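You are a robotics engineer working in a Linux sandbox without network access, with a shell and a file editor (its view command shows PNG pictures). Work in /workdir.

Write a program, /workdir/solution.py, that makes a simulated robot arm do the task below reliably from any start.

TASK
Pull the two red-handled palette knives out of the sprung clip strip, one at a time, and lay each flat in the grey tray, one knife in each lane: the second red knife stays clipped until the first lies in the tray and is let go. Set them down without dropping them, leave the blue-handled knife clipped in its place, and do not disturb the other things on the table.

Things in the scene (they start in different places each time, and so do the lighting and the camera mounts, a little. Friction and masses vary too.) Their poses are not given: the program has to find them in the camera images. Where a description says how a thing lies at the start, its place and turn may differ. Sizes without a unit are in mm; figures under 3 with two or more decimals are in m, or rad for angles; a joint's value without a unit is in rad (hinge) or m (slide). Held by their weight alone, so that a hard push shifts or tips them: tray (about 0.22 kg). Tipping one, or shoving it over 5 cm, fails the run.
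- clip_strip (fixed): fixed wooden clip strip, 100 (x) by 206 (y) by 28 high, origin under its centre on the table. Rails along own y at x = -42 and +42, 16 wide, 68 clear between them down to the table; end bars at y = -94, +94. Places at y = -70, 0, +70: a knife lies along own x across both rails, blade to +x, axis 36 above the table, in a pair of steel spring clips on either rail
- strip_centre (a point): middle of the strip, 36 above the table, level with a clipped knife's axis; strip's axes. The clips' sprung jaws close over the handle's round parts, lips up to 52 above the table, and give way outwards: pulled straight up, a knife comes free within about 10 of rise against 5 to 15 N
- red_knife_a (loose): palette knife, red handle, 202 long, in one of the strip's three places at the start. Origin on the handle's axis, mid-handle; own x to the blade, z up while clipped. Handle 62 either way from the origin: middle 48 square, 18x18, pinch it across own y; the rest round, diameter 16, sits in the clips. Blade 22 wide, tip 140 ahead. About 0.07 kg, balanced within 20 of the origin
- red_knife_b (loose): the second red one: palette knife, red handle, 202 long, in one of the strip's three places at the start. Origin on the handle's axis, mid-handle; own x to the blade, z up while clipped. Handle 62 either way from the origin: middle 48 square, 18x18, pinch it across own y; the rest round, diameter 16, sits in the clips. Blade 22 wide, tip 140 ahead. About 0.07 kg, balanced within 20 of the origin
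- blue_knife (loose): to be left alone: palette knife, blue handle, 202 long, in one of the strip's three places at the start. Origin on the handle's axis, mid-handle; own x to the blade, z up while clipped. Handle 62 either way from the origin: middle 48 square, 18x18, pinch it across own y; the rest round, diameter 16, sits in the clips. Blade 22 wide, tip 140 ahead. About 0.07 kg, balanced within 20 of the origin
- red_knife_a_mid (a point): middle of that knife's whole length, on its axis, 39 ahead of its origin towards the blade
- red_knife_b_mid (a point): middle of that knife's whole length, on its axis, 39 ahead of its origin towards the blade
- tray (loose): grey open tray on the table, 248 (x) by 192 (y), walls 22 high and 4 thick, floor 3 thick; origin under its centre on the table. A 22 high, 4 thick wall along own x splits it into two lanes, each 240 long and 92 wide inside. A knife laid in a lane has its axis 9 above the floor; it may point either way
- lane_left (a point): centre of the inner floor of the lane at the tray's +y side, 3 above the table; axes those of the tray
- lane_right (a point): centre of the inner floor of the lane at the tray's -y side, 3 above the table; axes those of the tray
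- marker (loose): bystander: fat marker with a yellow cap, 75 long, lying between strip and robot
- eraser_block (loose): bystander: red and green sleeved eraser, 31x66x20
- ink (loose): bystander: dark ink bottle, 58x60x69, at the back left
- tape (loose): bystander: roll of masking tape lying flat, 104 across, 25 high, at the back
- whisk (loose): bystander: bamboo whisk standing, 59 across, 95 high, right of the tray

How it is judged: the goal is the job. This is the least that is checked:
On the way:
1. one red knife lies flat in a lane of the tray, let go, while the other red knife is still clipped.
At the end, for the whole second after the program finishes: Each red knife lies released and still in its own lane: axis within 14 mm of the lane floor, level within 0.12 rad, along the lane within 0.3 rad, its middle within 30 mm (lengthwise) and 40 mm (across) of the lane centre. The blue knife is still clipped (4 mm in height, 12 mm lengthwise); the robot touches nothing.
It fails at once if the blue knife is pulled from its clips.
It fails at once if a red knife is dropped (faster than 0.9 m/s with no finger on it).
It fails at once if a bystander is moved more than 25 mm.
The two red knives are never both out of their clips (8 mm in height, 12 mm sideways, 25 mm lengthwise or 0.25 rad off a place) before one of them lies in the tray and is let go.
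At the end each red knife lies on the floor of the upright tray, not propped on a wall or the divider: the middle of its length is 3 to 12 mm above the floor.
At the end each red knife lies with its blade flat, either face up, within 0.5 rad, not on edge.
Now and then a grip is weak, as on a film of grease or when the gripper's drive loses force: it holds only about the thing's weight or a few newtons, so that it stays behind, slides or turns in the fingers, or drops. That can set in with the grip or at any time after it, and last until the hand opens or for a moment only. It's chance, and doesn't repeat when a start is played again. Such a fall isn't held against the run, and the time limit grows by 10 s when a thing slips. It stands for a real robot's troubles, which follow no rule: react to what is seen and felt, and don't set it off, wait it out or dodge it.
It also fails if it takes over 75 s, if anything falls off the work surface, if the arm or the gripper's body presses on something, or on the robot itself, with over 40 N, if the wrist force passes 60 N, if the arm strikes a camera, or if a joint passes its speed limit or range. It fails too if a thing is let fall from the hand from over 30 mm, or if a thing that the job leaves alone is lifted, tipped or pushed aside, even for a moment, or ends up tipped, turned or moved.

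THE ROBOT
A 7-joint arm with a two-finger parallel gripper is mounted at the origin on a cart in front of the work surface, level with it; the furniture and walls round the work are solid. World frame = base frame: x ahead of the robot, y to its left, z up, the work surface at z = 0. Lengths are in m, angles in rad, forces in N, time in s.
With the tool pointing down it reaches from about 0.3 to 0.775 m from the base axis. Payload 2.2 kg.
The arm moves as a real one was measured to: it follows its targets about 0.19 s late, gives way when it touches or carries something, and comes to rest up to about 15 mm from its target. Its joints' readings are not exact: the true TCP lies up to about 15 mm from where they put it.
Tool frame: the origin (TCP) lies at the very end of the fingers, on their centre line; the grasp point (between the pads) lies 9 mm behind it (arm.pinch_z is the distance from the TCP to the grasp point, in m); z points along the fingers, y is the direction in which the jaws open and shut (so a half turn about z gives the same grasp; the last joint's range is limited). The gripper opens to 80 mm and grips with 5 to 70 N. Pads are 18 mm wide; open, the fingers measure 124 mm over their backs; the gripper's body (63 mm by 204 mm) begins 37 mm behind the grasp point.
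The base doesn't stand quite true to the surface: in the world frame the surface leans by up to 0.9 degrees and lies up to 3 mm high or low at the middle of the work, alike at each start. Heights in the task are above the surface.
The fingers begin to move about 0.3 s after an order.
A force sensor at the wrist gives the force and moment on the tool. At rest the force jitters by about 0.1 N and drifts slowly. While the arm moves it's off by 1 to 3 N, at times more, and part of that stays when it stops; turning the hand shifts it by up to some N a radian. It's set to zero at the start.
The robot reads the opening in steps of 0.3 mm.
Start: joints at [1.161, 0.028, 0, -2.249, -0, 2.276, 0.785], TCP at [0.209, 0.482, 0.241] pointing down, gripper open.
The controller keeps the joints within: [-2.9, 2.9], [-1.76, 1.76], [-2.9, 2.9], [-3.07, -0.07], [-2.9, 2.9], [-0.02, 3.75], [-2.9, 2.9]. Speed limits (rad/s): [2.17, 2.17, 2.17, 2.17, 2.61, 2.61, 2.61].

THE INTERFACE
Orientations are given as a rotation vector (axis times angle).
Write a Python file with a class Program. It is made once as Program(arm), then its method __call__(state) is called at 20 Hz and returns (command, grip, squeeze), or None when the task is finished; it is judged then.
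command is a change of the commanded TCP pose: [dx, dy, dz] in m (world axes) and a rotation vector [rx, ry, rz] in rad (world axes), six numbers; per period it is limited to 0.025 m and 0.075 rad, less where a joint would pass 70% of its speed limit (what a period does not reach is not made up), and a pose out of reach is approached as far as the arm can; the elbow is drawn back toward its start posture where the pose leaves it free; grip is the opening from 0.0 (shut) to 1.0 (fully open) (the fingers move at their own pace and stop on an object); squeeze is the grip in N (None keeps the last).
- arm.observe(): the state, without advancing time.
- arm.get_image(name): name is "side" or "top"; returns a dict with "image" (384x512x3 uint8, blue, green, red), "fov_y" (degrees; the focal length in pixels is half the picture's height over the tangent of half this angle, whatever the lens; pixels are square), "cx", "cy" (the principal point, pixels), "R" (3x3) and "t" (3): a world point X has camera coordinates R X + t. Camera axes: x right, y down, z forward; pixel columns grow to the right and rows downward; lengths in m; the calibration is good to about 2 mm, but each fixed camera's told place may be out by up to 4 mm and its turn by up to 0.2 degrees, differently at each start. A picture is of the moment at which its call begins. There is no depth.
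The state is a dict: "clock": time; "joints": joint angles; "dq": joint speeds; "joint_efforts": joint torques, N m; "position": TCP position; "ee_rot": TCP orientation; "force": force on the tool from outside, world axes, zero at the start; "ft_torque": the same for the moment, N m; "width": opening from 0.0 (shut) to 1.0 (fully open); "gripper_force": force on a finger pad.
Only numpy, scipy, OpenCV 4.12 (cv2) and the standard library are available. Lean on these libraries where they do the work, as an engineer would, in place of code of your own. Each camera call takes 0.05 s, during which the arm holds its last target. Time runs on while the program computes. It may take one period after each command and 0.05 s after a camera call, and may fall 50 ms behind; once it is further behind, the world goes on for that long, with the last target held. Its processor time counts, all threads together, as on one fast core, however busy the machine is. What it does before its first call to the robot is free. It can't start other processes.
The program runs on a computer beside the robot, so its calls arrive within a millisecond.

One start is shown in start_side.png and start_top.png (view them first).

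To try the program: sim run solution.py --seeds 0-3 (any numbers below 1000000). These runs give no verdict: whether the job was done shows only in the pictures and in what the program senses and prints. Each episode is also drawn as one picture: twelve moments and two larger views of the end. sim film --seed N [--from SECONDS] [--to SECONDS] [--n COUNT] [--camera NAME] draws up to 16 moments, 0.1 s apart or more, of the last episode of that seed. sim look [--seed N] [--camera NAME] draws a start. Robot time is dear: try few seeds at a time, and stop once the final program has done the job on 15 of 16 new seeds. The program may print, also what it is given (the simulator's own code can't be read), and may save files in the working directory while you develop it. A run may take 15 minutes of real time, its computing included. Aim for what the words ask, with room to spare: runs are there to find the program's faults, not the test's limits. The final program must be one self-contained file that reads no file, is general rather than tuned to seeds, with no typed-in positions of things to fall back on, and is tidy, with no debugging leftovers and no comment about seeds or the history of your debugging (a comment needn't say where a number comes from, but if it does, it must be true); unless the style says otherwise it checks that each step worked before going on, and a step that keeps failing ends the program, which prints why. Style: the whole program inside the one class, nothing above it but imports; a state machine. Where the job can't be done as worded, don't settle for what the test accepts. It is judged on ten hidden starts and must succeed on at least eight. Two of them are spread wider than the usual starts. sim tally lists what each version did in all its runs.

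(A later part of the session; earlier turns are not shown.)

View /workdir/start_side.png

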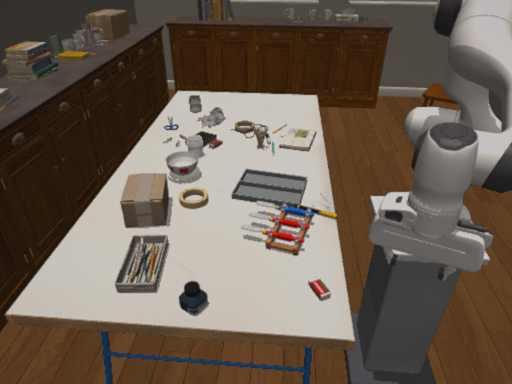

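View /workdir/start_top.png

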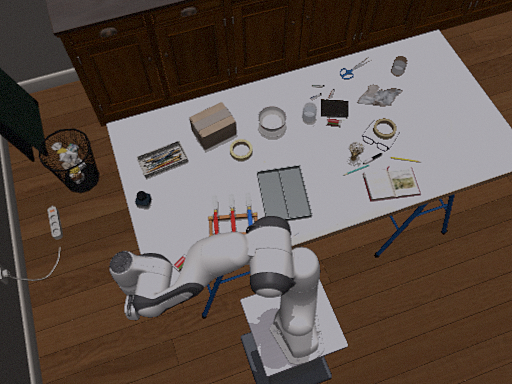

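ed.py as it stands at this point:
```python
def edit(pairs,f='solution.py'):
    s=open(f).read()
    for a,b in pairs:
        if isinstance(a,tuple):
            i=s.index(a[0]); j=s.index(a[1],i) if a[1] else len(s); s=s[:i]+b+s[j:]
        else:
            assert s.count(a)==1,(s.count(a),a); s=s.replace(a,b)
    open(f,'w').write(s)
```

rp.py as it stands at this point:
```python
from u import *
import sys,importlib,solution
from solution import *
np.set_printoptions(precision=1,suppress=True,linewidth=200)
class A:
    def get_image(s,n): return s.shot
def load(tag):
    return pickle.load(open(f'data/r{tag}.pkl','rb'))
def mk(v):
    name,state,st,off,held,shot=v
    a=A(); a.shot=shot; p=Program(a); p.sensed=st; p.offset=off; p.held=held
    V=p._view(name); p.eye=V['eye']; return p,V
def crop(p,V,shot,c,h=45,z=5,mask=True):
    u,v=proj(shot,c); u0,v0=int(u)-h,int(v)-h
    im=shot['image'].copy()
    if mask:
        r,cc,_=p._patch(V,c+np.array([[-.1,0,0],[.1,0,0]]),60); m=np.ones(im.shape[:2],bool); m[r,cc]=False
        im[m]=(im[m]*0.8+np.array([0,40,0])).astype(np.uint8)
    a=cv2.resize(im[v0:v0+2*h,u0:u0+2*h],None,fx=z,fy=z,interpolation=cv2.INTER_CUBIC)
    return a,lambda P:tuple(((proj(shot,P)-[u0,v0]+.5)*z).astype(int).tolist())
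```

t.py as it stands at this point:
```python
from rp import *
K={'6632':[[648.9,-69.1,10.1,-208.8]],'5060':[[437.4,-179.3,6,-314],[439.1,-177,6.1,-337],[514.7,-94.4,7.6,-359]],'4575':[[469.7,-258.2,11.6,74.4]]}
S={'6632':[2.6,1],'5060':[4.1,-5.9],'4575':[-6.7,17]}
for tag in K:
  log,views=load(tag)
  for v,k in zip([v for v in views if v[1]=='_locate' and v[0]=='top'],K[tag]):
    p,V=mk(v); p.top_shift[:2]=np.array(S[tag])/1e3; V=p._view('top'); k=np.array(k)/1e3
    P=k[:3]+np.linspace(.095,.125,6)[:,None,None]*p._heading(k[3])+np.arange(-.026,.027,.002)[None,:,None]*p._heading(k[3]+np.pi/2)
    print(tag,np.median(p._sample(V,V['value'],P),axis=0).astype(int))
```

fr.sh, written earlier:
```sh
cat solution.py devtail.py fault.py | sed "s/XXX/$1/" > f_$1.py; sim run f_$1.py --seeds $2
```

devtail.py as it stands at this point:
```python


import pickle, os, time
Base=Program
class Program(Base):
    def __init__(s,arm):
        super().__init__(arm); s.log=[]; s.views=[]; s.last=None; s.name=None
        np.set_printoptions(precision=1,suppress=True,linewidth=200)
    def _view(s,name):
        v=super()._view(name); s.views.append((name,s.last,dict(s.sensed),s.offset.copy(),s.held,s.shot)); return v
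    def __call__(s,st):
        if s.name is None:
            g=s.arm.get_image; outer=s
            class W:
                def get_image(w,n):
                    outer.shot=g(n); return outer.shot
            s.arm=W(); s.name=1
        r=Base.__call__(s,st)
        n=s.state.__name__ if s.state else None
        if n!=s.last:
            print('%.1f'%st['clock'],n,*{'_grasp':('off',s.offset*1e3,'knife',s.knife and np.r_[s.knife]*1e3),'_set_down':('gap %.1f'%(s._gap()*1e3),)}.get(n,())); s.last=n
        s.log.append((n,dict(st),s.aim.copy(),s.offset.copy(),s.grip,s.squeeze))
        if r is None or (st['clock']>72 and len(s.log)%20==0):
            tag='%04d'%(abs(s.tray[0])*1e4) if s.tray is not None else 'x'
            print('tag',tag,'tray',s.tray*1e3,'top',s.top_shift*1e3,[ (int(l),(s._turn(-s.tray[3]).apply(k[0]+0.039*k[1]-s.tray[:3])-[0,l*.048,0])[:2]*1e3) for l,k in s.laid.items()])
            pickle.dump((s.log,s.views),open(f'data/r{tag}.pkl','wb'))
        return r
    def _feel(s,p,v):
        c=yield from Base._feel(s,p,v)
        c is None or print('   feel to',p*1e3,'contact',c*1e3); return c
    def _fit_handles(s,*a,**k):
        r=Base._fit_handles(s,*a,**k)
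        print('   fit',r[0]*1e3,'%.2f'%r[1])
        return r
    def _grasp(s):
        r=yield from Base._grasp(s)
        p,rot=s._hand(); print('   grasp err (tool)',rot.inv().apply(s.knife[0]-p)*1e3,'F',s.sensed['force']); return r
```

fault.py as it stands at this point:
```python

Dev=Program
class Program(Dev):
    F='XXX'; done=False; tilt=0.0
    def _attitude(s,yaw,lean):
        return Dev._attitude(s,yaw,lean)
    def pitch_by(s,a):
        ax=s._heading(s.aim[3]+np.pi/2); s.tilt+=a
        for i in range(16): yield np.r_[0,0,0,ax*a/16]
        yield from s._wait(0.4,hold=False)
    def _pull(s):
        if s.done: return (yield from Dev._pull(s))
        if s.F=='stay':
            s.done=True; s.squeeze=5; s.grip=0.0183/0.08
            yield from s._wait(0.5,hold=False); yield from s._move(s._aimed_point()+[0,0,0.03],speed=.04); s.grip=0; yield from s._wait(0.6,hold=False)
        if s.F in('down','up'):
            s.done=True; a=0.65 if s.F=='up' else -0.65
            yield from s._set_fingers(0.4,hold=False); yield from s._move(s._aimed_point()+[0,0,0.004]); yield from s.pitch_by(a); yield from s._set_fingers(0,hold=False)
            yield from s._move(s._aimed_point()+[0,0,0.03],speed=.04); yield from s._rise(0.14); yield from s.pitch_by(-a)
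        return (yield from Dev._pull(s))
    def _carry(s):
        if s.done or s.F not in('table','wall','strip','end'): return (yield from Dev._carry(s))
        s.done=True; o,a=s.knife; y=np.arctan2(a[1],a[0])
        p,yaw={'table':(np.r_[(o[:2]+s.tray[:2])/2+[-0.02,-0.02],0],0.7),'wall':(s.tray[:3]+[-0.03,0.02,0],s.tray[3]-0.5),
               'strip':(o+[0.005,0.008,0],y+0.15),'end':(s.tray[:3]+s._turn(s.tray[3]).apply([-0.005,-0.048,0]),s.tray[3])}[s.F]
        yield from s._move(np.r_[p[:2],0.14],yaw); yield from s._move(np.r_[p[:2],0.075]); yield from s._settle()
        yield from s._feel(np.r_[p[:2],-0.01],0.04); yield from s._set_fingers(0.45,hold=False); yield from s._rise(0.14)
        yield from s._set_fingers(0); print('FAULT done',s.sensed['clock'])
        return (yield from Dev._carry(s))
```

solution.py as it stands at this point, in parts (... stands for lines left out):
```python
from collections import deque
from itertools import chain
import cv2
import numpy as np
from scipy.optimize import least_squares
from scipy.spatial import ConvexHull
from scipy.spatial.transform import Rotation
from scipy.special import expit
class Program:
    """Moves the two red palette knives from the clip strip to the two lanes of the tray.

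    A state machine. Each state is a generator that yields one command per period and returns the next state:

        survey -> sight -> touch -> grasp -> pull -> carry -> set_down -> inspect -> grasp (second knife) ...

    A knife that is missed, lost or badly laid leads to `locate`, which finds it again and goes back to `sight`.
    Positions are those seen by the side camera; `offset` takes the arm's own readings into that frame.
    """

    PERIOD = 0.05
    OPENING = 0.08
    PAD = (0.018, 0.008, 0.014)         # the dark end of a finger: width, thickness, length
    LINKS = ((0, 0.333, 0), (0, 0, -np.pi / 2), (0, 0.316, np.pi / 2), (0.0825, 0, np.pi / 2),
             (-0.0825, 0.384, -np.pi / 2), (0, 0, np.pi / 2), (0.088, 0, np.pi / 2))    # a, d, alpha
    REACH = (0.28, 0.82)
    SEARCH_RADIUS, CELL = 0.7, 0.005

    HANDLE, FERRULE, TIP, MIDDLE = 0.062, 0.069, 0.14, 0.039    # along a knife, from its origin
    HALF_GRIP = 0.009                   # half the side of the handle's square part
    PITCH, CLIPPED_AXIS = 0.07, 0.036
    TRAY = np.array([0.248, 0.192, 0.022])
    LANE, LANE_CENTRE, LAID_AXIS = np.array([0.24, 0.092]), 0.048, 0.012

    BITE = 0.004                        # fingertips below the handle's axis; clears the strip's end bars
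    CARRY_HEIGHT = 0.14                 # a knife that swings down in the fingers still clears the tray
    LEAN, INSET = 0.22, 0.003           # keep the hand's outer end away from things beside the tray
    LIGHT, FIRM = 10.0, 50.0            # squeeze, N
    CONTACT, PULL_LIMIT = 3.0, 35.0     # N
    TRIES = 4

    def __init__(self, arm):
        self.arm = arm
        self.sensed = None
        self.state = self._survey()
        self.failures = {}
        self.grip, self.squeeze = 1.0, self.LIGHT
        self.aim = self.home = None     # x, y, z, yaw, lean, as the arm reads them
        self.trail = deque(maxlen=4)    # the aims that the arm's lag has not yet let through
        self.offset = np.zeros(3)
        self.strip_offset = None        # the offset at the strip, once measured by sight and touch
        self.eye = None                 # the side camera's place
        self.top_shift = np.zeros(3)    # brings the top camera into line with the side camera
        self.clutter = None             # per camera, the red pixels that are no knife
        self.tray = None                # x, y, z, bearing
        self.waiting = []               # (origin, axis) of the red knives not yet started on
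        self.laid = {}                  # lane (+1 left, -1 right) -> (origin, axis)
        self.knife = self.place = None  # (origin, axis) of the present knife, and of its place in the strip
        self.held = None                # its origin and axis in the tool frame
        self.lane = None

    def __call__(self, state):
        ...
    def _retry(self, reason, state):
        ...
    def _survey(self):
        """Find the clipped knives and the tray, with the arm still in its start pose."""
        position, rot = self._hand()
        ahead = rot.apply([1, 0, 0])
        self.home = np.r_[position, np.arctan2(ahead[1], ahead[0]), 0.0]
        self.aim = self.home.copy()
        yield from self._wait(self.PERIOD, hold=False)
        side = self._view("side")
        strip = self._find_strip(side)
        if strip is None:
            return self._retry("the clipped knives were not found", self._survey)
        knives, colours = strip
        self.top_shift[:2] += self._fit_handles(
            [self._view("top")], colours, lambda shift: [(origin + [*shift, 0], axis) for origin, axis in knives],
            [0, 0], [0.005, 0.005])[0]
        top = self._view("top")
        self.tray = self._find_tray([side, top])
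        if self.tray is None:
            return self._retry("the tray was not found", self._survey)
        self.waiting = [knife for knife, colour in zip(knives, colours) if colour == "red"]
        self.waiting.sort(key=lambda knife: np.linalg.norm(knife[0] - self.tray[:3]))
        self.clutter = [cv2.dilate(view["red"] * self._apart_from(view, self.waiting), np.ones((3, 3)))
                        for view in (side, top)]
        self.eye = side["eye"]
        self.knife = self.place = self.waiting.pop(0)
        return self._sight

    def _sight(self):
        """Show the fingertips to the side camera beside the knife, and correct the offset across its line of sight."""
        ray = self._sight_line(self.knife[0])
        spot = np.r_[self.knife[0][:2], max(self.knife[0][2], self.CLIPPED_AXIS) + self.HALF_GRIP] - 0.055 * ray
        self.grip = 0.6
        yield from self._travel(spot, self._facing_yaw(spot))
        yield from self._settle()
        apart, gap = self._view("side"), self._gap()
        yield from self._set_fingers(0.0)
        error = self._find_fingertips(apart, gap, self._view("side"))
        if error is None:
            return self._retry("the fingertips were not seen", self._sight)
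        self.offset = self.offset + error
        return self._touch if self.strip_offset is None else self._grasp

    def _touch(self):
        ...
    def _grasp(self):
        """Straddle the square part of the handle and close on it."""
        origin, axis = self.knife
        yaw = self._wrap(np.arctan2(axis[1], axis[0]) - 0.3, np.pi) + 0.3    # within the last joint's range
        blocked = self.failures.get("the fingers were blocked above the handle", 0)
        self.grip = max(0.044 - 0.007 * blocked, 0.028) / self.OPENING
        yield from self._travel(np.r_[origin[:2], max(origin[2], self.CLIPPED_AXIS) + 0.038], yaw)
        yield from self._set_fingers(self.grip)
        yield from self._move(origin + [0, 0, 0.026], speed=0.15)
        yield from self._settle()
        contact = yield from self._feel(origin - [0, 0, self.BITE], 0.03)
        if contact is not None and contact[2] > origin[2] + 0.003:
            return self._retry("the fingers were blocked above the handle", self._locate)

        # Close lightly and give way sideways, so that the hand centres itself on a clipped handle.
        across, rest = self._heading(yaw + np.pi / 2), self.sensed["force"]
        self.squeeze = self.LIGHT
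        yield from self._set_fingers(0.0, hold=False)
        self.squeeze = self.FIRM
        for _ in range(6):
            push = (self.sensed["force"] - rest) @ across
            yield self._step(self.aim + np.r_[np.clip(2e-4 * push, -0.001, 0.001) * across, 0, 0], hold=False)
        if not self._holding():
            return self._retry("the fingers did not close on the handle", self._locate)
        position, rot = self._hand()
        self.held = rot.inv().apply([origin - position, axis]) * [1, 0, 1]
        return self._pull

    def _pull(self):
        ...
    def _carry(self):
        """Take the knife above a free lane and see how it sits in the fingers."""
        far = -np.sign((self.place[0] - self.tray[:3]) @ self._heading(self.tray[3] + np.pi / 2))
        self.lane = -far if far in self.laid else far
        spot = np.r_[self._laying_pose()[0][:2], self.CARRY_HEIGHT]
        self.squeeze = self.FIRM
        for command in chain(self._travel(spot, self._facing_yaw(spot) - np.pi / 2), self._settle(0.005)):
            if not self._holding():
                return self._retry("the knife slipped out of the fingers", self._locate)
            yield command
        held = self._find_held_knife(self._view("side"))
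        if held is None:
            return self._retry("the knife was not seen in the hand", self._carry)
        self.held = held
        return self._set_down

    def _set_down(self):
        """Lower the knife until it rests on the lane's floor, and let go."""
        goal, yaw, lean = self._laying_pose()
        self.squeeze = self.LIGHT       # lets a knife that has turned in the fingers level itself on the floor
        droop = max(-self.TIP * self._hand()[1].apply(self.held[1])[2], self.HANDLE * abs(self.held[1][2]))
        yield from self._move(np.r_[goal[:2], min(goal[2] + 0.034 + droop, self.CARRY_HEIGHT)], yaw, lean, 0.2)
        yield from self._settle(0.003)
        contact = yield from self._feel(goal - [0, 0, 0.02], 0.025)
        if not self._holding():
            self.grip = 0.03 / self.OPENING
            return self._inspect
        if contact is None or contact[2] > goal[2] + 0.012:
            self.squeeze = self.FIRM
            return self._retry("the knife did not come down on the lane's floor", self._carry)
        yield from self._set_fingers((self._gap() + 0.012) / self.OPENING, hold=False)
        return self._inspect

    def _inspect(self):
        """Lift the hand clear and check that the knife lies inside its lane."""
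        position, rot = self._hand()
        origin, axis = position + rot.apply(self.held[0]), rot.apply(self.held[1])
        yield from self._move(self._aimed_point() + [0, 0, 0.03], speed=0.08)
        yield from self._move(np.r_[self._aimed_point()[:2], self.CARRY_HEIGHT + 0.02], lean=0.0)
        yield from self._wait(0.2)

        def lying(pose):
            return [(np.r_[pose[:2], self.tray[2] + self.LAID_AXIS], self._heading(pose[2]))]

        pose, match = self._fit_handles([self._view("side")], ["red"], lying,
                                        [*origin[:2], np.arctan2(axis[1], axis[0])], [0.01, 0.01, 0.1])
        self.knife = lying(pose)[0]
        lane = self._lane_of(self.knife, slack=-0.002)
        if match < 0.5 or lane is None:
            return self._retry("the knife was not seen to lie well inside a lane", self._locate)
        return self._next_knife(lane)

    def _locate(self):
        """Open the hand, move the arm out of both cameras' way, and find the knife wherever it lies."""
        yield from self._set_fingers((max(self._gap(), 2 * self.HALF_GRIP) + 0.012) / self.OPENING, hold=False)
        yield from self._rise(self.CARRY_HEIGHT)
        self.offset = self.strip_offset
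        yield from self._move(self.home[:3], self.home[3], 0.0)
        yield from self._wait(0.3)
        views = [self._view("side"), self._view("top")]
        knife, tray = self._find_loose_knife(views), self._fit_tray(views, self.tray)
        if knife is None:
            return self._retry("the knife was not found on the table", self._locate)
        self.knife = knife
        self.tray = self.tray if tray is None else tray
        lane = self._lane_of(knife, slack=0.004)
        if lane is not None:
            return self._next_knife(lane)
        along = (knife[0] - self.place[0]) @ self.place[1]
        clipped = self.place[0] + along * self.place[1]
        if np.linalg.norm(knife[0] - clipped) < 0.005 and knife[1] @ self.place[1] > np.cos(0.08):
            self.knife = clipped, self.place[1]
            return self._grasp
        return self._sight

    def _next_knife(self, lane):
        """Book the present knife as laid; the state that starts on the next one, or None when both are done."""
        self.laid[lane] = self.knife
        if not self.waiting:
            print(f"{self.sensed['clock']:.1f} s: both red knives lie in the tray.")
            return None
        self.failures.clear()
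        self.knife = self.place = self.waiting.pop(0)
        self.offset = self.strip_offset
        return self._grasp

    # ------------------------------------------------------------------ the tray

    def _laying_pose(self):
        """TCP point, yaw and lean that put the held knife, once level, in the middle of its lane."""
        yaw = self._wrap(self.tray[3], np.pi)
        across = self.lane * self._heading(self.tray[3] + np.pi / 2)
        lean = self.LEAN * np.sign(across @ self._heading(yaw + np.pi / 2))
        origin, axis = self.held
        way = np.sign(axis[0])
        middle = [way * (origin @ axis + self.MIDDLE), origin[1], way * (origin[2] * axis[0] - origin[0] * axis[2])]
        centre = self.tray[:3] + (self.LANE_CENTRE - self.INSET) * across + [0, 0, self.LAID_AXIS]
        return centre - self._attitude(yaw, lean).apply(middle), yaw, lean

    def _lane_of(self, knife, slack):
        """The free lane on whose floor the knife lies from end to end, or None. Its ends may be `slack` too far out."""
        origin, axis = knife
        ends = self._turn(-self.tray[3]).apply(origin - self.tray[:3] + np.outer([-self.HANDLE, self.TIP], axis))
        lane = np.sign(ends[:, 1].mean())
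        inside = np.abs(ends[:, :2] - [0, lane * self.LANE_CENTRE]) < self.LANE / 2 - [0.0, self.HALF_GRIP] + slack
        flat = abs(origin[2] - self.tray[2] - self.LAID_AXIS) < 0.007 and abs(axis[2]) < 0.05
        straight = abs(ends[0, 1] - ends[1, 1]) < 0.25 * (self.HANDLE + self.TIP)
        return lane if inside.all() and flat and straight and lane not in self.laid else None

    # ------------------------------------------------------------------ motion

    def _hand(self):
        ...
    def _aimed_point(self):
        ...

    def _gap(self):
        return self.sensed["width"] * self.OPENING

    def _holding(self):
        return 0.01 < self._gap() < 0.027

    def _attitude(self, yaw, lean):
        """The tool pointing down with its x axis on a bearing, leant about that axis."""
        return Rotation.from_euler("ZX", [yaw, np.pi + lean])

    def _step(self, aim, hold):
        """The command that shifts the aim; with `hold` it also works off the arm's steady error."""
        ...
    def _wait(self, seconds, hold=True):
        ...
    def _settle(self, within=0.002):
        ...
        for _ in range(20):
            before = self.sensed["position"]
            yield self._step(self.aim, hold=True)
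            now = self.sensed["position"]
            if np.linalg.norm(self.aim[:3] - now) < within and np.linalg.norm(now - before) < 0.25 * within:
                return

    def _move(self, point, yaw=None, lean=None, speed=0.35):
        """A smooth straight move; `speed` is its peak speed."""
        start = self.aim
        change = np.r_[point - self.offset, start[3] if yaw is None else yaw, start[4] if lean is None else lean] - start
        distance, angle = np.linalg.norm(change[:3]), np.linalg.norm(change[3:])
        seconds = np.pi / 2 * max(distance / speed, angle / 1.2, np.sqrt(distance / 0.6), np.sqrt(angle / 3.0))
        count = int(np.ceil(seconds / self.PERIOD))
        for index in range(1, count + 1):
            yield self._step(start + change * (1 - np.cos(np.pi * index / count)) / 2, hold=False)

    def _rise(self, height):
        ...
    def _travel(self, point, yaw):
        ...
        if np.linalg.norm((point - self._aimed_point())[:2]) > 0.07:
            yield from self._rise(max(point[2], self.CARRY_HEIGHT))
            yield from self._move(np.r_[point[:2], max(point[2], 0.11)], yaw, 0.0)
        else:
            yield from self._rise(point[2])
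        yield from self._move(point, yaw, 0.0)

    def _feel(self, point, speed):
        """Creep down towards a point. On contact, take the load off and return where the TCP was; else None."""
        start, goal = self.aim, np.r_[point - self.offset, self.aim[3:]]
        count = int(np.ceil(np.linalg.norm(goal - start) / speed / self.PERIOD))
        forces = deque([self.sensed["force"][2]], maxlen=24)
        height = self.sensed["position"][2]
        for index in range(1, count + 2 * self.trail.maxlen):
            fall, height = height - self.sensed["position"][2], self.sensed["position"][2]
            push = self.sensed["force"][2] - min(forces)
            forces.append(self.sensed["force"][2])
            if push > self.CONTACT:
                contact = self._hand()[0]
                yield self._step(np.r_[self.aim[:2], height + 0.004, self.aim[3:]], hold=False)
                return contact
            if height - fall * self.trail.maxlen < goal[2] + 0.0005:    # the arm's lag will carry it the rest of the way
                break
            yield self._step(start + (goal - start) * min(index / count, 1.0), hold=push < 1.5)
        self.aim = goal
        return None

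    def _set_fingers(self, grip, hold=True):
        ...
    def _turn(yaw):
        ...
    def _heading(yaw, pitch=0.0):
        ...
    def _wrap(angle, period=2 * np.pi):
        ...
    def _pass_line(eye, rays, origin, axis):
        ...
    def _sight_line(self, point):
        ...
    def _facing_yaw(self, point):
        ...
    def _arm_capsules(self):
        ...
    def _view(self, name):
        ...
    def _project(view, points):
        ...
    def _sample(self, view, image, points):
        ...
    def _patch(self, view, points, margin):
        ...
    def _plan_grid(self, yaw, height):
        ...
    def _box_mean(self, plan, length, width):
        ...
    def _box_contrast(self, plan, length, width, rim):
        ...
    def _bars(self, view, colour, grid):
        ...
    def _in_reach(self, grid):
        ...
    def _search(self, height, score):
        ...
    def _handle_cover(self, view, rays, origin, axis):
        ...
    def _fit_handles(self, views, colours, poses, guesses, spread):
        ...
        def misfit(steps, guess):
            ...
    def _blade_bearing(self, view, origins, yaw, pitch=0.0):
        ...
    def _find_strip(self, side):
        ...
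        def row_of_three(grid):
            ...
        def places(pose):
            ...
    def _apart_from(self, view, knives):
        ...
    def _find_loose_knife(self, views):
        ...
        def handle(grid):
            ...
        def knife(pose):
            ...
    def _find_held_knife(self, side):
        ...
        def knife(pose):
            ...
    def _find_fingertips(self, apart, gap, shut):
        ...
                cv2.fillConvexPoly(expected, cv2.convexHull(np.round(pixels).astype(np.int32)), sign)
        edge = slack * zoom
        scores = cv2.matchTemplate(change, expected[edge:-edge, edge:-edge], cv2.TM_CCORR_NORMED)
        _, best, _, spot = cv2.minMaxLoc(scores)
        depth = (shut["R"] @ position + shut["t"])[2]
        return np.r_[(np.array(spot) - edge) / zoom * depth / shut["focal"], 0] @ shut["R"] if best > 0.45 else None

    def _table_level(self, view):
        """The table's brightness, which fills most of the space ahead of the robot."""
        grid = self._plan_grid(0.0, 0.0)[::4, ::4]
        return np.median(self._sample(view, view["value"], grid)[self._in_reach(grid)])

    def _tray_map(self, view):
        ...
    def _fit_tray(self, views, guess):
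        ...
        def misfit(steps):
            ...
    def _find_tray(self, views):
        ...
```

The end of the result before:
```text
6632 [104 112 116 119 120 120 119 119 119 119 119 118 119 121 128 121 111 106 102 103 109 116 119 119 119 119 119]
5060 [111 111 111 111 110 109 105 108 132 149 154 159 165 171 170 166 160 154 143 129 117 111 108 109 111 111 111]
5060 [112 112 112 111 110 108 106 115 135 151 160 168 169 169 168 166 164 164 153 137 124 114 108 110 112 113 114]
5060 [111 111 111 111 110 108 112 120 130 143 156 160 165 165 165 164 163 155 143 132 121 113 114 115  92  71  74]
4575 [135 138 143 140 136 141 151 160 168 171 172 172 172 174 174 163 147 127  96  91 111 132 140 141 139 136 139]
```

```bash
cd /workdir; python3 - <<'E'
from ed import edit
edit([
('''    A knife that is missed, lost or badly laid leads to `locate`, which finds it again and goes back to `sight`.
''','''    A knife that is missed, lost or badly laid leads to `locate`, which finds it again and has it picked up anew.
    One that may have rolled on to its edge is felt for, and pushed over, by `flatten`.
'''),
("HANDLE, FERRULE, TIP, MIDDLE = 0.062, 0.069, 0.14, 0.039    # along a knife, from its origin",
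 "MIDDLE, HANDLE, FERRULE, BLADE, TIP = 0.039, 0.062, 0.069, 0.11, 0.14    # along a knife, from its origin"),
("    LIGHT, FIRM = 10.0, 50.0            # squeeze, N","    LOOSE, LIGHT, FIRM = 5.0, 10.0, 50.0    # squeeze, N"),
('''        self.lane = None
''','''        self.lane = None                # the lane it is bound for
        self.tumbled = False            # it has lain loose, so its blade may be on edge
        self.in_doubt = False           # something has gone amiss that may have rolled a knife unseen
'''),
('''        return self._touch if self.strip_offset is None else self._grasp
''','''        if self.strip_offset is None:
            return self._touch
        return self._grasp if self._lane_of(self.knife, self.SLACK) is None else self._flatten
'''),
("    TRIES = 4\n","    SLACK = 0.004                       # allowance for error in a knife's place as both cameras see it\n    TRIES = 4\n"),
('''        position, rot = self._hand()
        self.held = rot.inv()''','''        self.in_doubt |= self._gap() > 2 * self.HALF_GRIP + 0.002    # not pinched across its flats
        position, rot = self._hand()
        self.held = rot.inv()'''),
(("    def _set_down","    def _next_knife"),'''    def _set_down(self):
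        """Lower the knife until it rests on the lane's floor, and let go."""
        goal, yaw, lean = self._laying_pose()
        slope = self._hand()[1].apply(self.held[1])[2]
        droop = max(-self.TIP * slope, self.HANDLE * slope)
        # A knife that has turned in the fingers is held loosely, and levels itself as its low end meets the floor.
        turned = abs(slope) > 0.15
        self.squeeze = self.LOOSE if turned else self.LIGHT
        yield from self._move(np.r_[goal[:2], min(goal[2] + 0.034 + droop, self.CARRY_HEIGHT)], yaw, lean, 0.2)
        yield from self._settle(0.003)
        contact = yield from self._feel(goal - [0, 0, 0.02], 0.03, self.CONTACT * (2 if turned else 1))
        if not self._holding():
            return self._retry("the knife slipped out of the fingers", self._locate)
        if contact is None or contact[2] > goal[2] + 0.012:
            return self._retry("the knife did not come down on the lane's floor", self._carry)
        askew = self._gap() > 2 * self.HALF_GRIP + 0.002
        self.in_doubt |= askew
        rot, way = self._hand()[1], np.sign(self.held[1][0])
        origin = rot.apply([way * self.held[0] @ self.held[1], 0, -self.BITE])
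        self.knife = contact + origin, rot.apply([way, 0, 0])
        yield from self._set_fingers((self._gap() + 0.012) / self.OPENING, hold=False)
        yield from self._move(self._aimed_point() + [0, 0, 0.035], speed=0.08)
        if self.tumbled and not askew:
            return self._flatten
        return self._locate if self.in_doubt else self._inspect

    def _flatten(self):
        """Feel for a blade standing on edge; if it is there, stroke it over sideways with the shut fingers."""
        origin, axis = self.knife
        blade = np.r_[origin[:2] + self.BLADE * axis[:2], origin[2]]
        left = self._heading(self.tray[3] + np.pi / 2)
        aside = (blade - self.tray[:3]) @ left
        yaw, lean = self._lane_attitude(np.sign(aside))
        self.grip, self.squeeze = 0.0, self.LIGHT
        yield from self._move(blade + [0, 0, 0.038], yaw, lean)
        yield from self._settle()
        contact = yield from self._feel(blade + [0, 0, 0.001], 0.025)
        if contact is None:
            yield from self._wait(0.2, hold=False)
            return self._inspect
        # Towards the divider, unless the blade is close to it.
        stroke = 0.024 * left * np.sign(aside) * (1 if abs(aside) < self.LANE_CENTRE - 0.012 else -1)
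        yield from self._move(contact - [0, 0, 0.012], speed=0.04)
        yield from self._move(contact + stroke - [0, 0, 0.024], speed=0.035)
        yield from self._wait(0.3, hold=False)
        yield from self._move(self._hand()[0] + [0, 0, 0.035], speed=0.08)
        return self._retry("the blade stood on edge", self._locate)

    def _inspect(self):
        """Lift the hand clear and check that the knife lies inside a free lane."""
        origin, axis = self.knife
        yield from self._move(np.r_[self._aimed_point()[:2], self.CARRY_HEIGHT + 0.02], lean=0.0)
        yield from self._wait(0.2, hold=False)

        def lying(pose):
            return [(np.r_[pose[:2], self.tray[2] + self.LAID_AXIS], self._heading(pose[2]))]

        pose, match = self._fit_handles([self._view("side")], ["red"], lying,
                                        [*origin[:2], np.arctan2(axis[1], axis[0])], [0.01, 0.01, 0.1])
        self.knife = lying(pose)[0]
        lane = self._lane_of(self.knife, slack=-0.002)
        if match < 0.4 or lane is None:
            return self._retry("the knife was not seen to lie well inside a lane", self._locate)
        return self._next_knife(lane)

    def _locate(self):
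        """Open the hand, move the arm out of both cameras' way, and find the knife wherever it lies."""
        if self.grip == 0.0 and self._gap() > 0.003:
            yield from self._set_fingers((self._gap() + 0.012) / self.OPENING, hold=False)
        yield from self._rise(self.CARRY_HEIGHT)
        self.offset = self.strip_offset
        yield from self._move(self.home[:3], self.home[3], 0.0)
        yield from self._wait(0.2, hold=False)
        views = [self._view("side"), self._view("top")]
        knife, tray = self._find_loose_knife(views), self._fit_tray(views, self.tray)
        if knife is None:
            return self._retry("the knife was not found on the table", self._locate)
        self.knife = knife
        self.tray = self.tray if tray is None else tray
        lane = self._lane_of(knife, self.SLACK)
        if lane is not None:
            return self._next_knife(lane) if self._blade_is_flat(views[1], knife) else self._sight
        clipped = self.place[0] + (knife[0] - self.place[0]) @ self.place[1] * self.place[1]
        if np.linalg.norm(knife[0] - clipped) < 0.005 and knife[1] @ self.place[1] > np.cos(0.08):
            self.knife = clipped, self.place[1]
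            self.in_doubt = True
            return self._grasp
        self.tumbled = self.in_doubt = True
        return self._sight

'''),
("        self.in_doubt |= self._gap() > 2 * self.HALF_GRIP + 0.002    # not pinched across its flats\n",""),
("        askew = self._gap() > 2 * self.HALF_GRIP + 0.002\n","        askew = self._gap() > 2 * self.HALF_GRIP + 0.002    # not pinched across its flats\n"),
("        self.failures.clear()\n","        self.failures.clear()\n        self.tumbled = False\n"),
('''    def _laying_pose(self):
        """TCP point, yaw and lean that put the held knife, once level, in the middle of its lane."""
        yaw = self._wrap(self.tray[3], np.pi)
        across = self.lane * self._heading(self.tray[3] + np.pi / 2)
        lean = self.LEAN * np.sign(across @ self._heading(yaw + np.pi / 2))
''','''    def _lane_attitude(self, lane):
        """The hand's yaw and lean for work in a lane."""
        return self.tray[3], lane * self.LEAN

    def _laying_pose(self):
        """TCP point, yaw and lean that put the held knife, once level, in the middle of its lane."""
        yaw, lean = self._lane_attitude(self.lane)
        across = self.lane * self._heading(self.tray[3] + np.pi / 2)
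'''),
("def _feel(self, point, speed):","def _feel(self, point, speed, force=CONTACT):"),
("if push > self.CONTACT:","if push > force:"),
("    def _table_level",'''    def _blade_is_flat(self, top, knife):
        """Whether the blade of a knife in the tray shows from above as a broad bright band."""
        origin, axis = knife
        across = np.arange(-0.026, 0.027, 0.002)
        points = (origin + np.linspace(-0.015, 0.015, 6)[:, None, None] * axis + self.BLADE * axis
                  + across[:, None] * np.cross([0, 0, 1], axis))
        profile = np.median(self._sample(top, top["value"], points), axis=0)
        floor = np.percentile(profile[np.abs(across) > 0.015], 70)
        return np.count_nonzero(profile[np.abs(across) < 0.015] > 1.12 * floor) >= 7

    def _table_level'''),
("lean=None, speed=0.35)","lean=None, speed=0.4)"),
])
edit([("def _feel(s,p,v):\n        c=yield from Base._feel(s,p,v)","def _feel(s,p,*v):\n        c=yield from Base._feel(s,p,*v)"),
("    def _grasp(s):","    def _blade_is_flat(s,*a):\n        r=Base._blade_is_flat(s,*a); print('   flat',r); return r\n    def _grasp(s):")],'devtail.py')
edit([("('table','wall','strip','end')","('table','wall','strip','end','edge')"),
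("               'strip':","               'edge':(s.tray[:3]+s._turn(s.tray[3]).apply([-0.039,0.098,0]),s.tray[3]),'strip':")],'fault.py')
E
for x in "wall 22" "up 26" "edge 27"; do bash fr.sh $x; done 2>&1 | cut -c1-190
```

```text
seed 22: ran (57.36 s, 1.66 s of it while the program computed)
  peaks (forces smoothed over 0.04 s; joint_speed as a share of its limit): {'wrist_N': 9.76, 'joint_speed': 0.46}
  printed:
    0.0 _survey
       fit [449.9 198.1  96.1] 0.74
       fit [2.5 1. ] 0.92
    0.1 _sight
    4.3 _touch
       feel to [456.3 101.5  22.7] contact [458.8 132.8  47.5]
    6.5 _grasp off [-7.2 -2.8 -3.7] knife [456.6 128.4  36.  995.4  95.9   0. ]
       grasp err (tool) [ 1.8 -1.  -4. ] F [-1.6 -0.2  3.3]
    11.9 _pull
    13.7 _carry
       feel to [633.1 -87.2 -10. ] contact [632.9 -87.2  26.4]
    FAULT done 19.7667
    19.8 s: the knife slipped out of the fingers; trying again.
    19.8 _locate
       fit [ 649.   -69.2   10.  -208.5   -0.6] 0.98
       fit [ 649.   -69.2   10.  -208.6   -0.6] 0.98
       flat False
    22.8 _sight
    28.7 _flatten
       feel to [756.7 -92.   11. ] contact [757.4 -92.2  21.3]
    36.8 s: the blade stood on edge; trying again.
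    36.8 _locate
       fit [ 656.2  -56.3    9.5 -194.4  -13.1] 0.97
       fit [ 656.3  -56.3    9.5 -194.7  -13.8] 0.97
       flat True
    41.0 _grasp off [-7.2 -2.8 -3.7] knife [449.9 198.1  36.  995.4  95.9   0. ]
       grasp err (tool) [ 2.3 -0.8 -3.7] F [-0.4  0.1  0.8]
    47.0 _pull
    48.9 _carry
       fit [ 7.7 -4.   4.1] 0.59
    51.0 _set_down gap 17.6
       feel to [ 608.6 -145.1  -13.8] contact [ 607.  -143.4    9.7]
    55.1 _inspect
       fit [ 616.7 -141.9 -224.7] 0.70
    56.0 s: both red knives lie in the tray.
    56.0 None
    tag 6632 tray [ 663.3 -107.8   -5.8 -190.2] top [2.5 1.  0. ] [(1, array([22.4,  1. ])), (-1, array([-0.3,  4.4]))]
seed 22 drawn, picture: /workdir/pics/film_33_22.png
1 run
seed 26: ran (43.49 s, 0.64 s of it while the program computed)
  peaks (forces smoothed over 0.04 s; joint_speed as a share of its limit): {'wrist_N': 8.45, 'joint_speed': 0.46}
  printed:
    0.0 _survey
       fit [463.2 219.5 127.3] 0.83
       fit [-3.4  0.8] 0.90
    0.1 _sight
    4.3 _touch
       feel to [472.  123.4  22.3] contact [472.2 149.8  45.1]
    6.7 _grasp off [-5.9  2.2 -4.1] knife [472.1 150.   36.  991.9 127.    0. ]
       grasp err (tool) [-1.1 -1.7 -4.3] F [-1.7 -1.1  3.4]
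    11.8 _pull
    18.5 _carry
       fit [  1.8  -8.4 656.8] 0.76
    20.4 _set_down gap 17.6
       feel to [ 525.5 -249.   -10.4] contact [ 527.6 -250.3    9.9]
    26.1 _inspect
       fit [ 523.8 -248.4  233.1] 1.06
    27.0 _grasp off [-5.9  2.2 -4.1] knife [454.3 288.9  36.  991.9 127.    0. ]
       grasp err (tool) [ 2.8 -1.1 -4.3] F [-0.8  0.1  1.1]
    33.0 _pull
    34.9 _carry
       fit [ 7.5 -3.3 11.7] 0.81
    36.9 _set_down gap 17.6
       feel to [ 495.4 -161.7  -15.3] contact [ 495.4 -161.8    5.3]
    41.2 _inspect
       fit [ 505.6 -159.5  254.4] 1.05
    42.1 s: both red knives lie in the tray.
    42.1 None
    tag 5511 tray [ 551.2 -192.7   -5.9  247.1] top [-3.4  0.8  0. ] [(-1, array([-1.2,  0.1])), (1, array([ 2.9, -4.4]))]
seed 26 drawn, picture: /workdir/pics/film_34_26.png
1 run
seed 27: stopped at 75.00 s: out of time (75.0 s, 2.3 s of it while the program computed)
  peaks (forces smoothed over 0.04 s; joint_speed as a share of its limit): {'wrist_N': 16.73, 'joint_speed': 0.48}
  printed:
    0.0 _survey
       fit [ 569.4   93.6 -114.4] 0.85
       fit [ 8.3 -4.6] 0.94
    0.1 _sight
    4.9 _touch
       feel to [563.6  -4.1  24.4] contact [561.8  20.1  42.1]
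    7.5 _grasp off [-10.1   8.1  -3.9] knife [ 561.4   24.1   36.   993.5 -114.2    0. ]
       grasp err (tool) [ 4.4 -0.2 -4.7] F [-1.7  0.   1.9]
    13.3 _pull
    15.2 _carry
       feel to [388.9 -84.5 -10. ] contact [389.8 -84.8  23.2]
    FAULT done 21.5583
    21.6 s: the knife slipped out of the fingers; trying again.
    21.6 _locate
       fit [397.8 -80.9   5.2 111.   37.4] 1.08
       fit [397.7 -82.8   3.9 151.   65.8] 1.09
    24.2 _sight
    29.5 _grasp off [-9.9  5.7 -0.5] knife [397.7 -82.8   3.9 986.5 150.1  65.8]
       grasp err (tool) [-2.3 -0.4 -0.5] F [-1.9  0.3  4.7]
    34.3 _pull
    36.4 _carry
       fit [ 3.4 -3.8 38.1] 0.99
    38.2 _set_down gap 21.6
       feel to [ 399.  -231.8  -15.1] contact [ 399.7 -231.3    4.8]
    42.9 _locate
       fit [ 404.7 -228.2    4.    86.    29.8] 1.06
       fit [ 404.7 -228.3    3.9   91.4   35.2] 1.06
       flat False
    46.8 _sight
    52.9 _flatten
       feel to [ 514.1 -218.3    4.9] contact [ 512.9 -217.8   19.3]
    60.4 s: the blade stood on edge; trying again.
    60.4 _locate
       fit [ 408.2 -234.4    4.   139.7   21.8] 1.06
       fit [ 408.2 -234.5    3.8  142.4   24.9] 1.06
    64.5 _sight
    70.5 _grasp off [-4.7  8.  -3.3] knife [ 408.2 -234.5    3.8  989.6  141.9   24.9]
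    tag 4370 tray [ 437.  -345.6   -5.2  -20.8] top [ 8.3 -4.6  0. ] []
    tag 4370 tray [ 437.  -345.6   -5.2  -20.8] top [ 8.3 -4.6  0. ] []
    tag 4370 tray [ 437.  -345.6   -5.2  -20.8] top [ 8.3 -4.6  0. ] []
seed 27 drawn, picture: /workdir/pics/film_35_27.png
1 run
```

```bash
cd /workdir; cat > t.py <<'E'
from rp import *
T=[]
log,views=load('4370')
L=[v for v in views if v[1]=='_locate']
tr=None
for vs,vt in [(views[0],views[2])]+list(zip(L[::2],L[1::2])):
    p,S=mk(vs); p.top_shift[:2]=[.0083,-.0046]; p.arm.shot=vt[5]; Tp=p._view('top')
    f=p._find_tray([S,Tp]); tr=f if tr is None else tr; tr=p._fit_tray([S,Tp],tr); print(f*1e3,tr*1e3)
    c=np.array([.44,-.2,0])
    T.append(np.vstack([crop(p,S,vs[5],c,h=50,mask=False)[0],crop(p,Tp,vt[5],c,h=50)[0]]))
cv2.imwrite('v.png',np.hstack(T))
E
python3 t.py; sim tally | tail -4
```

View /workdir/v.png

```text
[ 436.2 -178.8   -5.8   86.5] [ 436.2 -179.6   -6.4   87. ]
[ 436.4 -180.3   -6.2  103.5] [ 436.4 -181.    -6.9  103.9]
[ 439.  -332.    -7.2   80.1] [ 438.7 -312.4   -4.9   95.1]
[ 436.9 -345.3   -4.7  -21.4] [ 437.  -345.6   -5.2  -20.8]
version 13, f_wall.py: 1 runs, on seeds 22; peak wrist force 10 N, highest fall 0 mm, largest shift of a thing to be left alone 0 mm
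version 14, f_up.py: 1 runs, on seeds 26; peak wrist force 8 N, highest fall 0 mm, largest shift of a thing to be left alone 0 mm
version 15, f_edge.py: 1 runs, on seeds 27; peak wrist force 17 N, highest fall 10 mm, largest shift of a thing to be left alone 0 mm
The program as it stands hasn't run.
```

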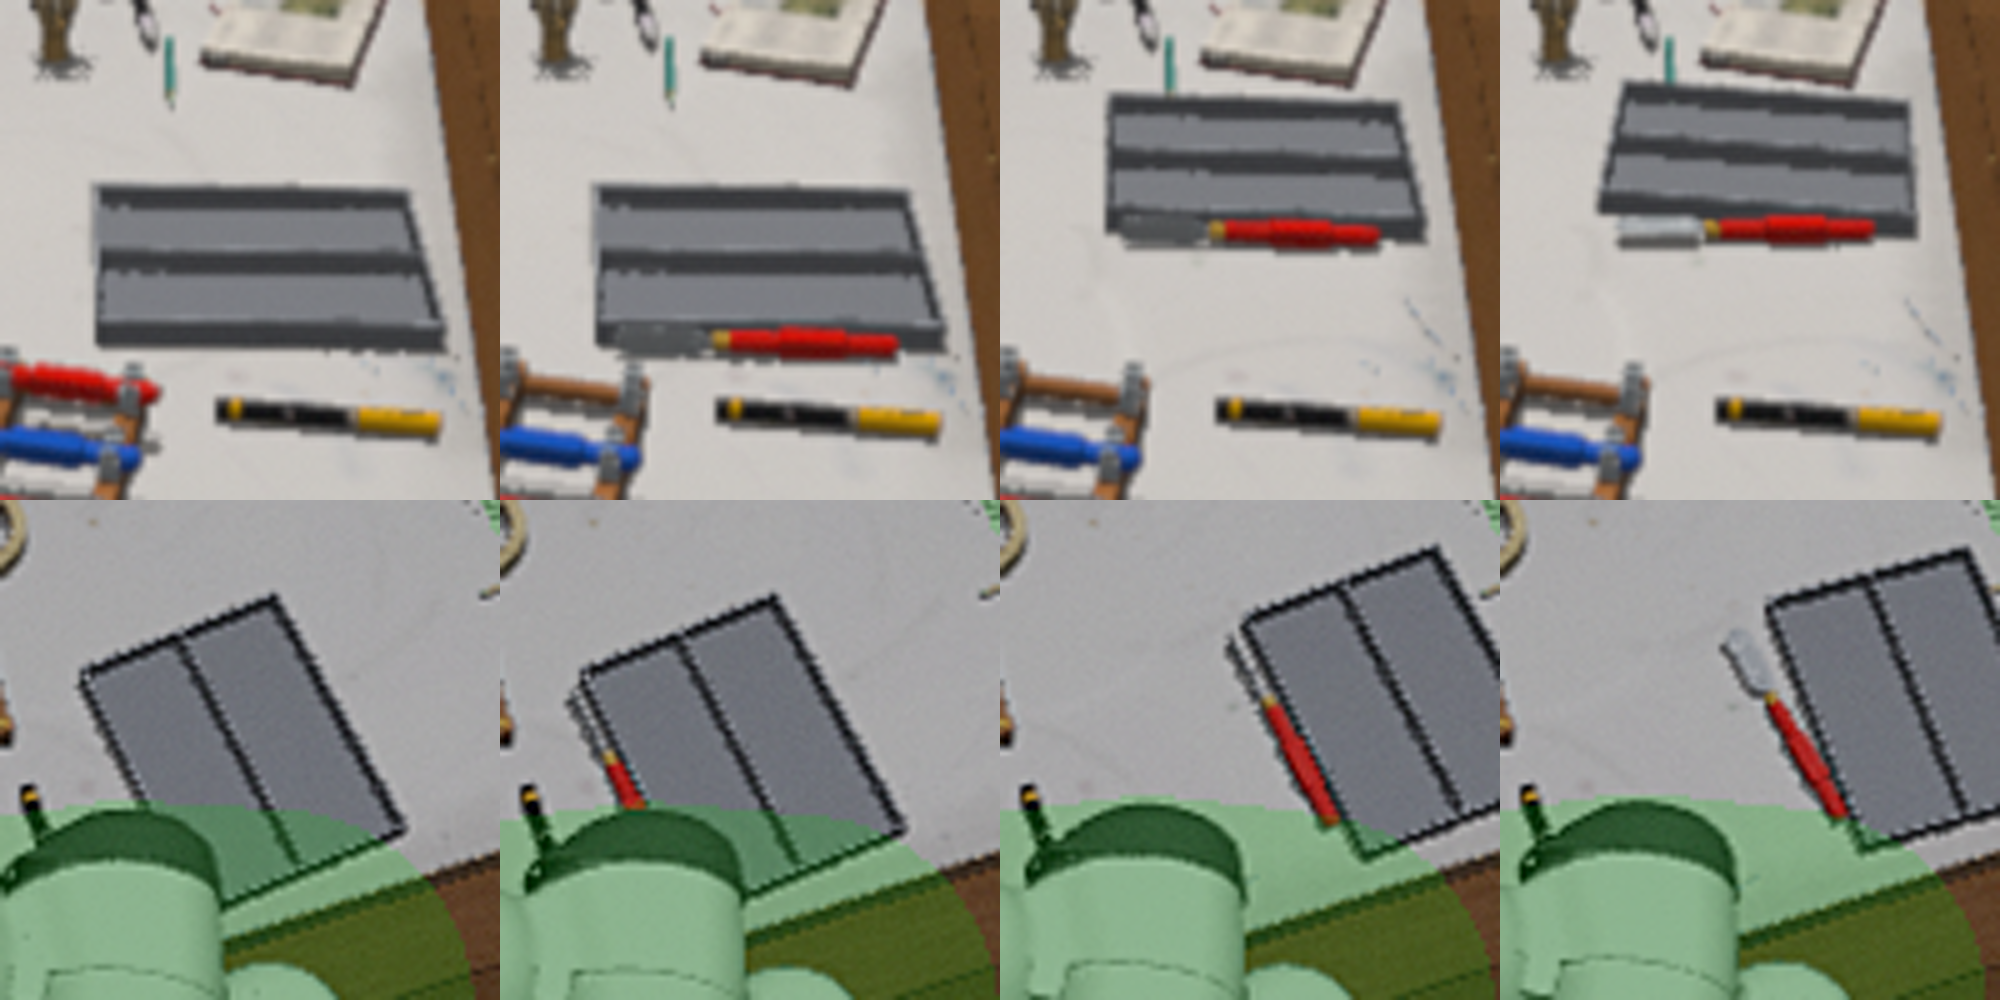

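```bash
cd /workdir; python3 - <<'E'
from ed import edit
edit([
('''        position, rot = self._hand()
        self.held = rot.inv()''','''        at_tray = np.all(np.abs(self._in_tray(origin)[:2]) < self.TRAY[:2] / 2 + 0.025)
        if self.tumbled and at_tray and not self._on_flats():
            return self._retry("the fingers caught a wall of the tray with the knife", self._locate)
        position, rot = self._hand()
        self.held = rot.inv()'''),
("        askew = self._gap() > 2 * self.HALF_GRIP + 0.002    # not pinched across its flats\n","        askew = not self._on_flats()\n"),
("    def _attitude(self",'''    def _on_flats(self):
        """Whether the fingers are no further apart than the handle's flats."""
        return self._gap() < 2 * self.HALF_GRIP + 0.002

    def _attitude(self'''),
('''    def _lane_attitude(self, lane):
        """The hand's yaw and lean for work in a lane."""
        return self.tray[3], lane * self.LEAN
''','''    def _in_tray(self, points):
        """World points in the tray's own frame."""
        return self._turn(-self.tray[3]).apply(points - self.tray[:3])
'''),
("        yaw, lean = self._lane_attitude(self.lane)\n","        yaw, lean = self.tray[3], self.lane * self.LEAN\n"),
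('''        left = self._heading(self.tray[3] + np.pi / 2)
        aside = (blade - self.tray[:3]) @ left
        yaw, lean = self._lane_attitude(np.sign(aside))
''','''        aside = self._in_tray(blade)[1]
        outward = np.sign(aside) * self._heading(self.tray[3] + np.pi / 2)
'''),
("blade + [0, 0, 0.038], yaw, lean)","blade + [0, 0, 0.038], self.tray[3], np.sign(aside) * self.LEAN)"),
("0.024 * left * np.sign(aside) * (","0.024 * outward * ("),
("far = -np.sign((self.place[0] - self.tray[:3]) @ self._heading(self.tray[3] + np.pi / 2))","far = -np.sign(self._in_tray(self.place[0])[1])"),
("self._turn(-self.tray[3]).apply(origin - self.tray[:3] + np.outer([-self.HANDLE, self.TIP], axis))","self._in_tray(origin + np.outer([-self.HANDLE, self.TIP], axis))"),
("abs(origin[2] - self.tray[2] - self.LAID_AXIS)","abs(self._in_tray(origin)[2] - self.LAID_AXIS)"),
])
edit([("    def _pull(s):","    def _lane_of(s,k,slack):\n        return None if s.F=='wall' and s.held is not None and s.squeeze!=s.LIGHT and not s.laid and s.last in('_locate','_sight') and 'the blade stood on edge' not in s.failures else Dev._lane_of(s,k,slack)\n    def _pull(s):")],'fault.py')
E
for x in "wall 22" "table 28"; do bash fr.sh $x; done 2>&1 | cut -c1-190
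cat > t.py <<'E'
from rp import *
import glob
orig=cv2.minMaxLoc
def f(s):
    r=orig(s); print('%.2f'%r[1],end=' '); return r
cv2.minMaxLoc=f
for g in sorted(glob.glob('data/r*.pkl')):
    log,views=pickle.load(open(g,'rb'))
    S=[v for v in views if v[1]=='_sight']
    for a,b in zip(S[::2],S[1::2]):
        pa,A_=mk(a); p,B=mk(b); print(g,p._find_fingertips(A_,pa._gap(),B)*1e3)
E
python3 t.py
```

```text
seed 22: ran (73.49 s, 2.74 s of it while the program computed)
  peaks (forces smoothed over 0.04 s; joint_speed as a share of its limit): {'wrist_N': 10.94, 'joint_speed': 0.53}
  printed:
    0.0 _survey
       fit [449.9 198.1  96.1] 0.74
       fit [2.6 1. ] 0.92
    0.1 _sight
    4.3 _touch
       feel to [456.3 101.5  22.7] contact [458.8 132.8  47.5]
    6.5 _grasp off [-7.2 -2.8 -3.7] knife [456.6 128.4  36.  995.4  95.9   0. ]
       grasp err (tool) [ 1.6 -1.  -4.2] F [-1.6 -0.1  3.1]
    11.9 _pull
    13.8 _carry
       feel to [633.1 -87.2 -10. ] contact [632.4 -87.2  26.4]
    FAULT done 19.8333
    19.8 s: the knife slipped out of the fingers; trying again.
    19.8 _locate
       fit [ 648.9  -69.1   10.  -219.2    1.4] 0.98
       fit [ 648.9  -69.1    9.9 -219.3    1.4] 0.98
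    22.9 _sight
    28.9 _grasp off [-3.3 -0.2 -7.2] knife [ 648.9  -69.1    9.9  976.  -217.6    1.4]
       grasp err (tool) [-0.7 -0.5 -3.9] F [-0.4  0.4  0.9]
    35.1 _pull
    37.2 _carry
       fit [ 2.9 -1.1 23.5] 0.59
    38.7 _set_down gap 17.6
       feel to [ 613.2 -145.   -16.5] contact [ 613.1 -144.5    7.1]
    43.3 _flatten
       feel to [ 724.3 -164.9   12. ] contact [ 718.6 -164.    23.4]
    49.5 s: the blade stood on edge; trying again.
    49.5 _locate
       fit [ 621.4 -122.6   10.6 -342.7  -46.3] 0.88
       fit [ 621.4 -122.6   10.6 -344.4  -49.8] 0.88
       flat True
    53.7 _grasp off [-7.2 -2.8 -3.7] knife [449.9 198.1  36.  995.4  95.9   0. ]
       grasp err (tool) [ 3.1 -0.6 -3. ] F [-0.6  0.1  1.4]
    59.8 _pull
    61.6 _carry
       fit [ 7.8 -5.6  7.6] 0.67
    63.3 _set_down gap 17.6
       feel to [625.3 -56.3 -13.7] contact [625.8 -56.4   9.5]
    67.7 _locate
       fit [ 634.6  -52.4    9.5 -194.3  -17.7] 0.96
       fit [ 634.6  -52.5    9.5 -194.7  -18.7] 0.96
       flat True
    71.3 s: both red knives lie in the tray.
    71.3 None
    tag 6640 tray [ 664.  -105.8   -5.7 -176.9] top [2.6 1.  0. ] [(-1, array([-0.6, 17.4])), (1, array([ 0.7, -1.4]))]
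seed 22 drawn, picture: /workdir/pics/film_36_22.png
1 run
seed 28: ran (68.97 s, 1.97 s of it while the program computed)
  peaks (forces smoothed over 0.04 s; joint_speed as a share of its limit): {'wrist_N': 9.98, 'joint_speed': 0.69}
  printed:
    0.0 _survey
       fit [ 453.3  268.  -283.7] 0.87
       fit [1.7 4. ] 1.03
    0.1 _sight
    4.1 _touch
       feel to [453.  242.6  21. ] contact [453.4 267.8  45.2]
    7.1 _grasp off [-7.   2.5 -5.1] knife [ 453.3  268.    36.   960.  -279.9    0. ]
       grasp err (tool) [-1.4 -1.6 -4.3] F [-3.6 -1.5  5.6]
    12.7 _pull
    14.5 _carry
       feel to [504.7 -23.8 -10. ] contact [505.5 -24.    2.1]
    FAULT done 22.0167
    22.0 s: the knife slipped out of the fingers; trying again.
    22.0 _locate
       fit [509.4 -20.8   4.5 731.4  50.1] 0.98
       fit [509.5 -21.    4.2 735.5  56.4] 0.98
    24.6 _sight
    30.1 _grasp off [-4.5  2.7 -5.1] knife [509.5 -21.    4.2 740.3 669.9  56.3]
       grasp err (tool) [-1.2 -0.8 -4. ] F [-1.2 -0.4  2.3]
    34.5 _pull
    36.5 _carry
       fit [ 4.  -3.3 16.6] 0.90
    38.4 _set_down gap 17.6
       feel to [ 549.1 -318.4  -13.8] contact [ 547.1 -316.5    4.6]
    42.7 _flatten
    46.3 _inspect
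       fit [ 551.1 -309.9 -140.1] 1.02
    47.3 _grasp off [-7.   2.5 -5.1] knife [ 472.9  335.2   36.   960.  -279.9    0. ]
       grasp err (tool) [-1.5 -0.7 -5.1] F [-4.2 -2.8  5.8]
    53.6 _pull
    55.5 _carry
       fit [ 7.  -3.4 22.9] 0.87
    58.4 _set_down gap 17.6
       feel to [ 554.7 -228.2  -14.4] contact [ 552.8 -226.5    4.2]
    62.8 _locate
       fit [ 561.3 -220.4    7.4 -106.7   -9.4] 1.05
       fit [ 561.3 -220.5    7.3 -107.    -9.9] 1.05
       flat True
    66.9 s: both red knives lie in the tray.
    66.9 None
    tag 5980 tray [ 598.1 -277.4   -4.9  -89.7] top [1.7 4.  0. ] [(-1, array([-5. ,  9.5])), (1, array([-2.7,  4.7]))]
seed 28 drawn, picture: /workdir/pics/film_37_28.png
1 run
0.77 data/r4370.pkl [-9.8  4.1 -6.9]
0.81 data/r4370.pkl [ 0.3 -2.3  3.4]
0.71 data/r4370.pkl [ 3.7 -0.2  0.7]
0.69 data/r4370.pkl [ 5.5 -0.1  0.7]
0.69 data/r4575.pkl [-3.8 -0.6  0.6]
0.83 data/r4575.pkl [ 3.7  0.7 -0.7]
0.87 data/r4767.pkl [-8.6  1.2 -2.5]
0.88 data/r4767.pkl [0. 0. 0.]
0.58 data/r4944.pkl [-1.5  1.2 -1.8]
0.89 data/r5031.pkl [-7.1  2.9 -5.3]
0.84 data/r5051.pkl [-5.1  0.3 -1.1]
0.90 data/r5060.pkl [-7.1  3.3 -5.9]
0.81 data/r5060.pkl [ 2.5  2.6 -3.7]
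0.86 data/r5324.pkl [-6.3  2.2 -3.9]
0.52 data/r5379.pkl [-5.7  2.2 -3.8]
0.58 data/r5511.pkl [-5.9  2.3 -4. ]
0.78 data/r5556.pkl [-2.8  4.3 -6.6]
0.84 data/r5726.pkl [-7.1 -2.9  3.4]
0.86 data/r5980.pkl [-7.   2.7 -4.8]
0.70 data/r5980.pkl [ 2.4  0.2 -0. ]
0.71 data/r5982.pkl [-3.7  5.2 -8.3]
0.86 data/r6052.pkl [-3.9  4.5 -7.3]
0.78 data/r6094.pkl [-6.8  0.  -0.6]
0.78 data/r6095.pkl [-6.8  0.  -0.6]
0.74 data/r6095.pkl [ 2.5  0.6 -0.7]
0.83 data/r6216.pkl [-5.7 -0.6  0.1]
0.87 data/r6436.pkl [ -2.4   7.3 -10.7]
0.77 data/r6469.pkl [-6.6  0.5 -1.2]
0.85 data/r6632.pkl [-7.2  0.3 -1.2]
0.76 data/r6632.pkl [ 4.   2.6 -3.5]
0.85 data/r6640.pkl [-7.2  0.3 -1.2]
0.75 data/r6640.pkl [ 4.   2.6 -3.5]
```

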